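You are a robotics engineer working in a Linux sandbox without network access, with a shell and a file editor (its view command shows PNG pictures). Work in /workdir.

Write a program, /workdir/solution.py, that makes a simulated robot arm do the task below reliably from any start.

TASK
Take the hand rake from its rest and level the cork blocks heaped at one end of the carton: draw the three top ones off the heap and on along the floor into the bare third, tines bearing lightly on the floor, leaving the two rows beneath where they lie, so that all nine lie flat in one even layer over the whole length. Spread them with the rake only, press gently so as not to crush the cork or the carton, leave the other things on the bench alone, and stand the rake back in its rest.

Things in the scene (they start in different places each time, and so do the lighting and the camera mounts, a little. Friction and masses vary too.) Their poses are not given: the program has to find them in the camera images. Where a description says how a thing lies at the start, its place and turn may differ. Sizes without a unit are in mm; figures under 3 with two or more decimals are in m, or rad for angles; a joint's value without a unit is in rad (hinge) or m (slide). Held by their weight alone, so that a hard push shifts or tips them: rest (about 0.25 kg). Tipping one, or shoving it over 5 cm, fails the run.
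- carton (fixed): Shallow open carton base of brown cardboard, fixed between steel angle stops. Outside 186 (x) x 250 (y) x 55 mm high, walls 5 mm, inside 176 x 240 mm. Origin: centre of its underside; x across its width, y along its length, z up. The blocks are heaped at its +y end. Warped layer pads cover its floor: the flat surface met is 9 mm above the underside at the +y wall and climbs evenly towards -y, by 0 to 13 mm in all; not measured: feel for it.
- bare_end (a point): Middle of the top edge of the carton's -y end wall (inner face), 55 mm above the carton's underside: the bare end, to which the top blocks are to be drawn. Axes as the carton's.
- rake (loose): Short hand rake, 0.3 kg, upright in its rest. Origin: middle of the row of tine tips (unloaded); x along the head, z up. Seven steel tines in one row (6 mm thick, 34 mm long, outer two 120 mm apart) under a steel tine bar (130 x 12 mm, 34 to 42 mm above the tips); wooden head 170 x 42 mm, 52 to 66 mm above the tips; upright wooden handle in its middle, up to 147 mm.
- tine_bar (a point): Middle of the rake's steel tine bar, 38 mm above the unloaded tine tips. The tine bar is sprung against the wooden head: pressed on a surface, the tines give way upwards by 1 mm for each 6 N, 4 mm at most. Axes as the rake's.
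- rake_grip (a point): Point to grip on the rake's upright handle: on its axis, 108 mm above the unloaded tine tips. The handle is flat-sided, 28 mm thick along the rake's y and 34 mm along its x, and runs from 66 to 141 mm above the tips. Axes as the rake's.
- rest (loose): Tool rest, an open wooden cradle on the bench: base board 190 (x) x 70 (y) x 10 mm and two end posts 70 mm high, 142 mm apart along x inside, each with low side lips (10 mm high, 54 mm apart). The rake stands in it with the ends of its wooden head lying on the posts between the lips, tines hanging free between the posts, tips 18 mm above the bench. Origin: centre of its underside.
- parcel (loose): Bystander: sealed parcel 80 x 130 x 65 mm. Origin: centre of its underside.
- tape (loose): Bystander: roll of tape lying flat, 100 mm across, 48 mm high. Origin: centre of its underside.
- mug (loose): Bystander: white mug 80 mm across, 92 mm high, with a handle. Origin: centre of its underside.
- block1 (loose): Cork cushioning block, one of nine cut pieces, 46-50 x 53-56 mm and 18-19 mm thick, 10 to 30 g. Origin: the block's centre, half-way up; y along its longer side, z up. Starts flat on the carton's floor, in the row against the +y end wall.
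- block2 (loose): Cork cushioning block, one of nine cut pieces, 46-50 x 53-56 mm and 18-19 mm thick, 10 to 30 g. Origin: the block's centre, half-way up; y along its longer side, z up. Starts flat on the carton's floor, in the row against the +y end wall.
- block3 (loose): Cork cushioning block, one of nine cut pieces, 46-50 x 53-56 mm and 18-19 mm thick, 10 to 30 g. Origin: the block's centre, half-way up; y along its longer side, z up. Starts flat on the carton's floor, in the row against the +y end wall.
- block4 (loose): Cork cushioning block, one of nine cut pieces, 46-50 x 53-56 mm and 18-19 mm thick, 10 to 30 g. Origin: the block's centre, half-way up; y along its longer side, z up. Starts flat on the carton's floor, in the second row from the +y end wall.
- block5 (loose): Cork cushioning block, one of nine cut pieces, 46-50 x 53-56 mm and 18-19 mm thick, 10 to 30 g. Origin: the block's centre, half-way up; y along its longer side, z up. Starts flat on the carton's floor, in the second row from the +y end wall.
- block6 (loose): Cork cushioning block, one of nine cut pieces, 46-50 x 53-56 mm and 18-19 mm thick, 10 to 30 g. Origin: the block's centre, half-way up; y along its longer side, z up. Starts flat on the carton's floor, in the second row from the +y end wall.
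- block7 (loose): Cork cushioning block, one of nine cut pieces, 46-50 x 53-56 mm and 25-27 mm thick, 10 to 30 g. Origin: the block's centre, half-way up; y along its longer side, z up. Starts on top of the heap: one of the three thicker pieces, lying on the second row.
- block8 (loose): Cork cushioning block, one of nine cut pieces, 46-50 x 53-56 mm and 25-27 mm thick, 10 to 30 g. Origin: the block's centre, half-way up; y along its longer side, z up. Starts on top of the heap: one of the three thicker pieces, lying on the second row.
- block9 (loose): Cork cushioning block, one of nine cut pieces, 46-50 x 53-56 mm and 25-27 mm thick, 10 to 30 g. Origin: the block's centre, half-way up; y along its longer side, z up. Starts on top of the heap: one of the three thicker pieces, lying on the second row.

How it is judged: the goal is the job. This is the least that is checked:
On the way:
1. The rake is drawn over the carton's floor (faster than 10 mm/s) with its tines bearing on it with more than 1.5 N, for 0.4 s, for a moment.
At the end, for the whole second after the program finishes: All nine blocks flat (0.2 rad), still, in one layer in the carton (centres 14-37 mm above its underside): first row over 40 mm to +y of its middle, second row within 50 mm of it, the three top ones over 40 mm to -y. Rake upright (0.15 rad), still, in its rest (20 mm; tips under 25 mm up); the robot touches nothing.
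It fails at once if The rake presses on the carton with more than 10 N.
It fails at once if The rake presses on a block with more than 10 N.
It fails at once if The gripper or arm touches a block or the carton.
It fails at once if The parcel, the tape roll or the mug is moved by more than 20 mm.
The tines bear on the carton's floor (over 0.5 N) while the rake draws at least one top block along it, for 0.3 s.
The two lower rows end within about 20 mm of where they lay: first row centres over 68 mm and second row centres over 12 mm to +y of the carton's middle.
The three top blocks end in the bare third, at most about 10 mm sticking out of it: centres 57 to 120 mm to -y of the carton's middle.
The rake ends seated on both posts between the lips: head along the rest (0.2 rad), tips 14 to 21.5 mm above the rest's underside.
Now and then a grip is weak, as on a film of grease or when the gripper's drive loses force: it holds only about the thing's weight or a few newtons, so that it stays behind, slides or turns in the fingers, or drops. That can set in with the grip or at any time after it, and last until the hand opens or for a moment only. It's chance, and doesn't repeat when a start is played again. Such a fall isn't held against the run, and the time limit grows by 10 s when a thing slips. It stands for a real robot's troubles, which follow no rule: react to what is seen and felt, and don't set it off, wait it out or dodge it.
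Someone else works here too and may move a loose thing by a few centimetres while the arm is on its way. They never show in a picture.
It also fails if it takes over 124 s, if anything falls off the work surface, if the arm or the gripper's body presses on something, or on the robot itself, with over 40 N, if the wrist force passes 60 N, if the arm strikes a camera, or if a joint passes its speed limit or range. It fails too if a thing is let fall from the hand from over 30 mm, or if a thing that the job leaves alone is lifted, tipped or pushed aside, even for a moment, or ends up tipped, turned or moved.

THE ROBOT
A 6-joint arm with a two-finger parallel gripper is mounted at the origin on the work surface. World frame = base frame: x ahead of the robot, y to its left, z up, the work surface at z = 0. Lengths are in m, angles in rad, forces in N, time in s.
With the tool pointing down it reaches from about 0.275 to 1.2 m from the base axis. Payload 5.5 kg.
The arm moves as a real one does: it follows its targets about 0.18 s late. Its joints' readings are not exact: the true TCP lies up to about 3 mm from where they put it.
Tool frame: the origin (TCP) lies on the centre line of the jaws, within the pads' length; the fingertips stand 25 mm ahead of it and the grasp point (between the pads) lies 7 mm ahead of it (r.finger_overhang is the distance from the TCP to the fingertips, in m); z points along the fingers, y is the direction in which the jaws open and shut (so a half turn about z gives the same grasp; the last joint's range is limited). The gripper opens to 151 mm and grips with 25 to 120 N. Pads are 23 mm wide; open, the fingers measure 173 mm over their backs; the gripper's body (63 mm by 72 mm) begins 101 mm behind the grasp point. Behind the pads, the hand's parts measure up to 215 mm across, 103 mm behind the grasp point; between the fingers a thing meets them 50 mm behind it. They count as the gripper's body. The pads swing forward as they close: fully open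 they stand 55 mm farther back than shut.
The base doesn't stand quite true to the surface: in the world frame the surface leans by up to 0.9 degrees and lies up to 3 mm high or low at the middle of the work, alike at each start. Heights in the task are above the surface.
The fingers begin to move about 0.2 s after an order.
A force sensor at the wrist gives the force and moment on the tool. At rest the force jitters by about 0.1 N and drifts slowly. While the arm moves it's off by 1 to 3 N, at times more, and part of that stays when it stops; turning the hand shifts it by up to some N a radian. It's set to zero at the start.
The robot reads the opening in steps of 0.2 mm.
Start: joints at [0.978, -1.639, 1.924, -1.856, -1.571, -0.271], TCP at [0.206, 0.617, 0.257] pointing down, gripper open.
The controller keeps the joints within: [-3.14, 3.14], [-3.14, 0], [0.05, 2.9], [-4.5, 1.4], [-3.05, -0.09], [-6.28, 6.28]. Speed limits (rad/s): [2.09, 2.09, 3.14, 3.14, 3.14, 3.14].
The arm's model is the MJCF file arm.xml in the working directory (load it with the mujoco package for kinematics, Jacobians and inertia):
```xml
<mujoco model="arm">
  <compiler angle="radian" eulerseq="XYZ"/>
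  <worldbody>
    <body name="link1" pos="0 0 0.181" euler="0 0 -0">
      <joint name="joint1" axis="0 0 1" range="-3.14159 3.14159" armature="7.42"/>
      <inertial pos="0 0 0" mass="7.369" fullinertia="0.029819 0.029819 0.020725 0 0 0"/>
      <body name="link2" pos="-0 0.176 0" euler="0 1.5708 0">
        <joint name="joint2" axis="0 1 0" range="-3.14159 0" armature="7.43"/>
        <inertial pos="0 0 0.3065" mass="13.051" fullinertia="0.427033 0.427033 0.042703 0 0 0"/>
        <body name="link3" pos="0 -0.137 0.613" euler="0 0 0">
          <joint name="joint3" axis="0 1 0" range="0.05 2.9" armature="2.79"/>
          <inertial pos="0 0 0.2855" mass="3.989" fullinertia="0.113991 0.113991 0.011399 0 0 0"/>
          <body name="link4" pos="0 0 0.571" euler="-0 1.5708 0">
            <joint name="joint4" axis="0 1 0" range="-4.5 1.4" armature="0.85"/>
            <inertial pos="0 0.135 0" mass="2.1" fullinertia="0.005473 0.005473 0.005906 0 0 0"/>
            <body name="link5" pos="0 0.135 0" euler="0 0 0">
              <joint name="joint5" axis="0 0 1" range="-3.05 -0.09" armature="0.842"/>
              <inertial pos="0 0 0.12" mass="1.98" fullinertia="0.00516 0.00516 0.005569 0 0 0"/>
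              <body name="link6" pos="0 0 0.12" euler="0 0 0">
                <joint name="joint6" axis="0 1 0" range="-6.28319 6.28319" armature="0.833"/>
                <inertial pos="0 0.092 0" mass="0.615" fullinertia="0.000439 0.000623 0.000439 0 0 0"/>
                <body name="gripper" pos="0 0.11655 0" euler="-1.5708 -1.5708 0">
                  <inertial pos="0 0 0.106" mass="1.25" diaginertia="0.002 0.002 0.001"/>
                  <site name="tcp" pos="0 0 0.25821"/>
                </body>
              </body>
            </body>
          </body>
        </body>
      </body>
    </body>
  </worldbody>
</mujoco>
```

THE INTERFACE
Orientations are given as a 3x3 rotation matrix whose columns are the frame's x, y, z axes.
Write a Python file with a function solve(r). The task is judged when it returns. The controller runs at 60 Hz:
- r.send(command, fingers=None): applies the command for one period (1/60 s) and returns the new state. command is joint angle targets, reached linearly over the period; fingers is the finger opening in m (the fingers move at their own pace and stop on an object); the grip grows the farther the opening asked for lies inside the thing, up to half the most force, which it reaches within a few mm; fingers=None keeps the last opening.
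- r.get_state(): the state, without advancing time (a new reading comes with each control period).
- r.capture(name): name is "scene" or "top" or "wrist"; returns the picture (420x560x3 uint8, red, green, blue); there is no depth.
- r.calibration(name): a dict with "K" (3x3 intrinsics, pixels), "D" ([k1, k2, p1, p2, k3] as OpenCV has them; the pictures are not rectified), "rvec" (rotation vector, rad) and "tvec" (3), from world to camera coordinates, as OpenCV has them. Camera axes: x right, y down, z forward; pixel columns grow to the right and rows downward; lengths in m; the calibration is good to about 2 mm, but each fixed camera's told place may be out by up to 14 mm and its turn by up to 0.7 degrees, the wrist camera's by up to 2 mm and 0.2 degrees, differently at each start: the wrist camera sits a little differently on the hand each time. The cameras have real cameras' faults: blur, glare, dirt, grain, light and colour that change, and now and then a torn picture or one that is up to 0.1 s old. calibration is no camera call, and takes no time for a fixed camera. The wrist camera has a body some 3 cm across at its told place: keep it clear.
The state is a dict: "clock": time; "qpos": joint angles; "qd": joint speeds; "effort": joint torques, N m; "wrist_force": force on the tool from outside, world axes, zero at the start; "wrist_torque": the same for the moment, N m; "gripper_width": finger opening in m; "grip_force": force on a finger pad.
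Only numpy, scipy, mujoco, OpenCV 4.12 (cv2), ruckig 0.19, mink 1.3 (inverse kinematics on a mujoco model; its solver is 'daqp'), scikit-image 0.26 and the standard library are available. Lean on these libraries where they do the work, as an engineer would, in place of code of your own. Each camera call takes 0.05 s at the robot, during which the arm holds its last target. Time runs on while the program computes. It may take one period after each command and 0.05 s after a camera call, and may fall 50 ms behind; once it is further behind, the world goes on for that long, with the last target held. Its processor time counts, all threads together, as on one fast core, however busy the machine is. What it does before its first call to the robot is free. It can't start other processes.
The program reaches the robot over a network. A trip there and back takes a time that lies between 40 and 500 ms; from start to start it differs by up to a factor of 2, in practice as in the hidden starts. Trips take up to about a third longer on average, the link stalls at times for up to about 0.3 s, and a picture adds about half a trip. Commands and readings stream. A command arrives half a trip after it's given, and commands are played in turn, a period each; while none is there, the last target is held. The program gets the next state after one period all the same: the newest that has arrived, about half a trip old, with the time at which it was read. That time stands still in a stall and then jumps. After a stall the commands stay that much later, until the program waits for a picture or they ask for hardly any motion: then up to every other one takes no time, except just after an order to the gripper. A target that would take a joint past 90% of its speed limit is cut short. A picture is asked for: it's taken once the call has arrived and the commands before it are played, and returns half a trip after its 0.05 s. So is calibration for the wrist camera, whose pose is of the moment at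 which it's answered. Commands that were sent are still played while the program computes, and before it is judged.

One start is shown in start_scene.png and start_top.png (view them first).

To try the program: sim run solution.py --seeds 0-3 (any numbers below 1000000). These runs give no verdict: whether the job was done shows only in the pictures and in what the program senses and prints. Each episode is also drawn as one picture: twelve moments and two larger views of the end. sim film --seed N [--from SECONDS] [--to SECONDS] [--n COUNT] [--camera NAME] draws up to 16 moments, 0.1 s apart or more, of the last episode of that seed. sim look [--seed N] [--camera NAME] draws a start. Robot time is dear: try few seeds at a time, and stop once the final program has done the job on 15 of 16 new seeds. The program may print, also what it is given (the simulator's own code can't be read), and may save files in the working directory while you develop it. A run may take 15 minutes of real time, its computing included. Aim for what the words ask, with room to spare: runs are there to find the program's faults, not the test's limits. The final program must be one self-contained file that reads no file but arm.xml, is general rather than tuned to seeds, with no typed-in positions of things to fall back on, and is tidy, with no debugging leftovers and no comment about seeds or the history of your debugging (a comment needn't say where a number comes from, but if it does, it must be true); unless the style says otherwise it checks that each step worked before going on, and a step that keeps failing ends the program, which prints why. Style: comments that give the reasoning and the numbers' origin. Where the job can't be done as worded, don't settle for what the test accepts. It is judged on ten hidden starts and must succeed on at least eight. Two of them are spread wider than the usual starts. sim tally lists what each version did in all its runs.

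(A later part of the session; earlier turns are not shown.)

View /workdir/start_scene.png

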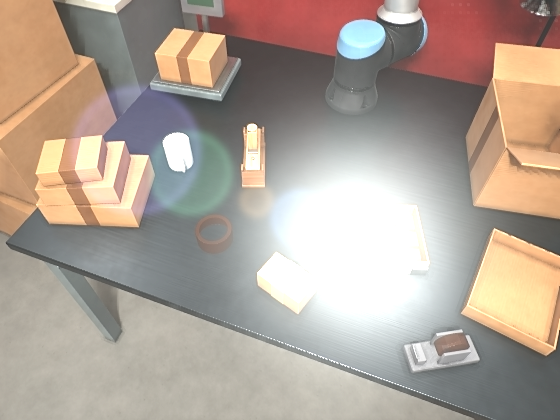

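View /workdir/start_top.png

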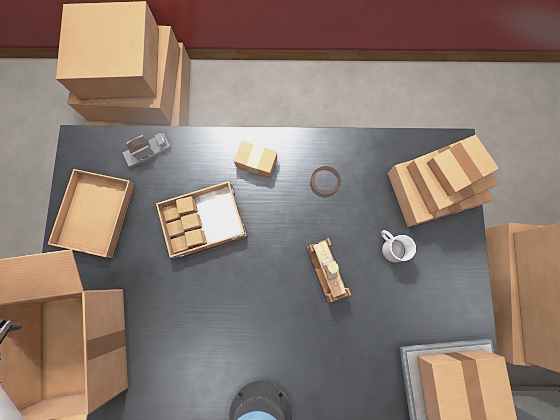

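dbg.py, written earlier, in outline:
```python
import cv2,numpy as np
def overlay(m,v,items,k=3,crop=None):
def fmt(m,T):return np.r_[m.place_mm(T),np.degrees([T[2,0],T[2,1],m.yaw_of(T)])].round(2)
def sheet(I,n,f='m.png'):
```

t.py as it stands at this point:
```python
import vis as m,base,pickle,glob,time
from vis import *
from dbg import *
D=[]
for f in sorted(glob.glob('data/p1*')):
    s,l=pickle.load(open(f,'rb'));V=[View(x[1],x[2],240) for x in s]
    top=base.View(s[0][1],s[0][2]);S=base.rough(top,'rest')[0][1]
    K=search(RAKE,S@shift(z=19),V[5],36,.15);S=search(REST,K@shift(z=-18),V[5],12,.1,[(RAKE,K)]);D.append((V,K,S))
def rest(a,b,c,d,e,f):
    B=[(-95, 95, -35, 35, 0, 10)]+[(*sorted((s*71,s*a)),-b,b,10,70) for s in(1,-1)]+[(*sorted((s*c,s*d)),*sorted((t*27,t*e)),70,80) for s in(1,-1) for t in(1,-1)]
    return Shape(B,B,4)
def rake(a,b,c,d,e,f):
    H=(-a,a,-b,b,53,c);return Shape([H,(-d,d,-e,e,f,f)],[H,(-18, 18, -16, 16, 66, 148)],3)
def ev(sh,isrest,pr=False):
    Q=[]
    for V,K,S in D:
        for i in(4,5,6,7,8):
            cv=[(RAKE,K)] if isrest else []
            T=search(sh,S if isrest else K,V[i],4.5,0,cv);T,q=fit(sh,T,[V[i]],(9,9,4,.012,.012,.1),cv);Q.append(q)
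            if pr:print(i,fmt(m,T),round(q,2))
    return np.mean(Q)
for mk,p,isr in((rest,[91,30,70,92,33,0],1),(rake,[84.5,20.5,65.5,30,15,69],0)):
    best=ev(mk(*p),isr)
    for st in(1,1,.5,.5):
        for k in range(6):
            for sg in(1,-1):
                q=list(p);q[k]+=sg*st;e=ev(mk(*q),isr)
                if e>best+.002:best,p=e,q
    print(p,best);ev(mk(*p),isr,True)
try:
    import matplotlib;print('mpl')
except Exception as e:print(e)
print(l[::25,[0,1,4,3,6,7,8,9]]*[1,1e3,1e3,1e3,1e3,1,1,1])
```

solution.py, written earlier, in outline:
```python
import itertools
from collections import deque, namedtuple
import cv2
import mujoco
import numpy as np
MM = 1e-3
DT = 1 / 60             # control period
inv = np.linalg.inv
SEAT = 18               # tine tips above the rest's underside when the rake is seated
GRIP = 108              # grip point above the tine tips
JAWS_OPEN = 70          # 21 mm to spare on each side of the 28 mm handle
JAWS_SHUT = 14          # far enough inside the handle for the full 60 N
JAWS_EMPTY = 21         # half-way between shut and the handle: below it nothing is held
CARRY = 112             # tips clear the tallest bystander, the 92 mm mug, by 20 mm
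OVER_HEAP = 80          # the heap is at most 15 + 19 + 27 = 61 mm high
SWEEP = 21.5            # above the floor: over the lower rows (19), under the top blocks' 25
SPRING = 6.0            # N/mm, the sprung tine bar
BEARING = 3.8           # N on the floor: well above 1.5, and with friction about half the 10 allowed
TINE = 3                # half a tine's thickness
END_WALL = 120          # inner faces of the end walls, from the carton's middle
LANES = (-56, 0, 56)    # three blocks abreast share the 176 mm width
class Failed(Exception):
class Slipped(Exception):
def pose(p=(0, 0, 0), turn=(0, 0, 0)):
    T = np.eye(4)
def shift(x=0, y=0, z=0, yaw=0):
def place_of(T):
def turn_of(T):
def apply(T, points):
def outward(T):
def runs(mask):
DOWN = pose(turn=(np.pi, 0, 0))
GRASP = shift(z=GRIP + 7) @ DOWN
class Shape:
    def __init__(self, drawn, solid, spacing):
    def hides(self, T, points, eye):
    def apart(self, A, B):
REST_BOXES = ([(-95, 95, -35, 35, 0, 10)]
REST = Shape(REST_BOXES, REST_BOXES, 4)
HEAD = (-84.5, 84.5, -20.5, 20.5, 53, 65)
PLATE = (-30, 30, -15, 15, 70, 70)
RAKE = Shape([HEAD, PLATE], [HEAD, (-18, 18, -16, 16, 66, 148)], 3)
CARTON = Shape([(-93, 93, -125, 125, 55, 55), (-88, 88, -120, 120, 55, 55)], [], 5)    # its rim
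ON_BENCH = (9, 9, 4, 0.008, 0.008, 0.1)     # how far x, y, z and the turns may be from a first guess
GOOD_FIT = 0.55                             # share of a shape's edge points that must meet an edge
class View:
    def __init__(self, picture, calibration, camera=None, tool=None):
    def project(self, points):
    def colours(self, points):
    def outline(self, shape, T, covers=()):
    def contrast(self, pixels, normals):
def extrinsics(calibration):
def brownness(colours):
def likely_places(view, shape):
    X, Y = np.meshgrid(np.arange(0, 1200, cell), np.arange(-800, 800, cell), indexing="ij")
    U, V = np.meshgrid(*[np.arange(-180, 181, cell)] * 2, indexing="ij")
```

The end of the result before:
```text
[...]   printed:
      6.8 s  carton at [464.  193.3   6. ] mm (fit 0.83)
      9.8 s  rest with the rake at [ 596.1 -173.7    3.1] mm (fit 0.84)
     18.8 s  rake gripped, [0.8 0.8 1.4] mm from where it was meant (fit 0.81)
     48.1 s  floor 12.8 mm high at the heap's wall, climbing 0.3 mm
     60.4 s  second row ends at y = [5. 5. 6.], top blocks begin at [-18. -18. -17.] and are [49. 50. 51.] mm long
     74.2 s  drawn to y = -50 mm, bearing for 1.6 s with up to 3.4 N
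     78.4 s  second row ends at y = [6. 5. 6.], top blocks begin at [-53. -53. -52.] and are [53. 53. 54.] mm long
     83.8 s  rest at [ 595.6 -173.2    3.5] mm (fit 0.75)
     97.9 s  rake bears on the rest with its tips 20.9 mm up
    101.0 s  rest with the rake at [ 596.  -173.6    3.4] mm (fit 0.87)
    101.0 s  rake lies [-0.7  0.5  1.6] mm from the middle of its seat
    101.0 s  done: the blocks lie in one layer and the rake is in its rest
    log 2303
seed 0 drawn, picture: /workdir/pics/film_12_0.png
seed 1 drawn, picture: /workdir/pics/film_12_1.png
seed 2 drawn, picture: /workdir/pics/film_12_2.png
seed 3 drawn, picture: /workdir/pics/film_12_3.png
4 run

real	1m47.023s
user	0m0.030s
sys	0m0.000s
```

```bash
cd /workdir; ls data; cat >> dbg.py <<'E'
import pickle
def load(m,f):
    L,P=pickle.load(open(f,'rb'))
    for p in P:p['v']=m.View(p['im'],p['cal'],p['tool']@p['mount'],p['tool']) if p['n']=='wrist' else m.View(p['im'],p['cal'])
    return L,P
E
cat > t.py <<'E'
import solution as m,glob
from solution import *
from dbg import *
I=[]
for f in glob.glob('data/run*'):
    L,P=load(m,f)
    for q,s in L[::150]:print(s['clock'],(q-s['qpos'])*1e4)
    for p in P:
        if p['hold'] is None:continue
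        E=p['tool']@p['hold'];q,T=rake_in_hand(p['v'],E);print(p['t'],p['who'],round(q,2),round(RAKE.apart(T,E),2),fmt(m,inv(E)@T))
        I.append(overlay(m,p['v'],[(RAKE,T)],4,(400,960)))
sheet(I[:4],4)
E
python t.py
```

View /workdir/m.png

```text
p0_74027946.pkl
p0_89645789.pkl
p0_93695392.pkl
p0_94357023.pkl
p1_555.pkl
p1_585.pkl
p2_74027946.pkl
run_2303.pkl
2.9417 [-0.   -0.13 -0.12  0.15  0.05 -0.01]
5.4583 [-1705.39  -154.04   172.88   -16.52     0.99    41.45]
8.65 [-4049.61  2033.83 -1226.21  -805.78    -0.94 -2865.52]
11.9333 [ 11.03  20.58  -9.47 -13.99   0.53   6.25]
15.625 [-0.02 -0.03  0.05  0.02 -0.01 -0.03]
18.1333 [-0.02 -1.28 -3.12 -1.53 -0.05  0.  ]
21.25 [ 2119.96 -1317.3    970.77   402.71   -18.14  1527.57]
23.75 [-0.02 -1.01 -3.3  -1.48 -0.02 -0.02]
26.85 [  0.32  37.58  50.69 -98.12  -0.08   0.32]
29.35 [-0.02  1.68  0.55 -7.8  -0.02  0.09]
31.85 [  0.11   9.24  10.33 -25.15  -0.06   0.04]
34.3417 [  0.12   9.39  10.   -24.79  -0.07   0.07]
36.85 [-0.   -0.89 -3.1  -1.49 -0.1   0.  ]
39.9583 [-0.35 -0.96 -3.08 -1.45 -0.01 -0.44]
42.4583 [  0.07   8.95  10.06 -24.38  -0.02   0.06]
44.95 [-0.08  2.77  2.24 -8.72  0.08  0.05]
47.4583 [-0.02 -0.93 -3.09 -1.45 -0.06  0.  ]
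50.55 [1744.8   708.1  -508.13 -212.59   16.37 1743.44]
53.0583 [-0.05 -1.12 -3.18 -1.47 -0.04 -0.05]
56.1583 [-518.5  -161.34  114.08   43.51   -5.23 -518.73]
58.65 [ 3.17 -1.48 -3.37 -0.77 -0.03  3.7 ]
61.7833 [-1561.74   461.86  -281.13  -179.99   -15.5  -1559.11]
64.2917 [ 0.05 -0.97 -3.34 -1.49 -0.07  0.01]
67.4167 [-0.   -0.98 -3.09 -1.47 -0.01 -0.06]
69.9083 [  0.1    9.18   9.83 -24.66  -0.07   0.15]
72.3833 [-251.05  -70.7    52.17   19.07   -4.49 -250.25]
74.9083 [  13.76 -430.32 -725.79 1144.79    0.08   13.77]
77.425 [ 0.02 -0.96 -3.24 -1.47 -0.01 -0.02]
80.5333 [-3476.81   574.3   -444.67  -171.27    21.66 -2834.08]
83.0333 [ 0.01 -1.07 -3.29 -1.51  0.   -0.01]
86.4167 [-1.4   1.66 -5.44 -2.48  0.03 -1.8 ]
89.7417 [   7.62  310.43  544.22 -857.78    0.15    7.87]
92.2083 [ 0.04 -1.25 -3.09 -1.47  0.04  0.  ]
94.7 [  0.23  12.48  14.28 -32.49   0.02   0.29]
97.225 [  0.3   13.07  14.14 -32.83   0.17   0.24]
99.7417 [-172.8  -616.83 -173.93  787.5     0.98 -166.66]
Traceback (most recent call last):
  File "/workdir/t.py", line 10, in <module>
    E=p['tool']@p['hold'];q,T=rake_in_hand(p['v'],E);print(p['t'],p['who'],round(q,2),round(RAKE.apart(T,E),2),fmt(m,inv(E)@T))
                                                                                                               ~~~^^^^^^^^^^^^
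  File "/workdir/dbg.py", line 10, in fmt
    def fmt(m,T):return np.r_[m.place_mm(T),np.degrees([T[2,0],T[2,1],m.yaw_of(T)])].round(2)
                              ^^^^^^^^^^
AttributeError: module 'solution' has no attribute 'place_mm'. Did you mean: 'place_of'?
```

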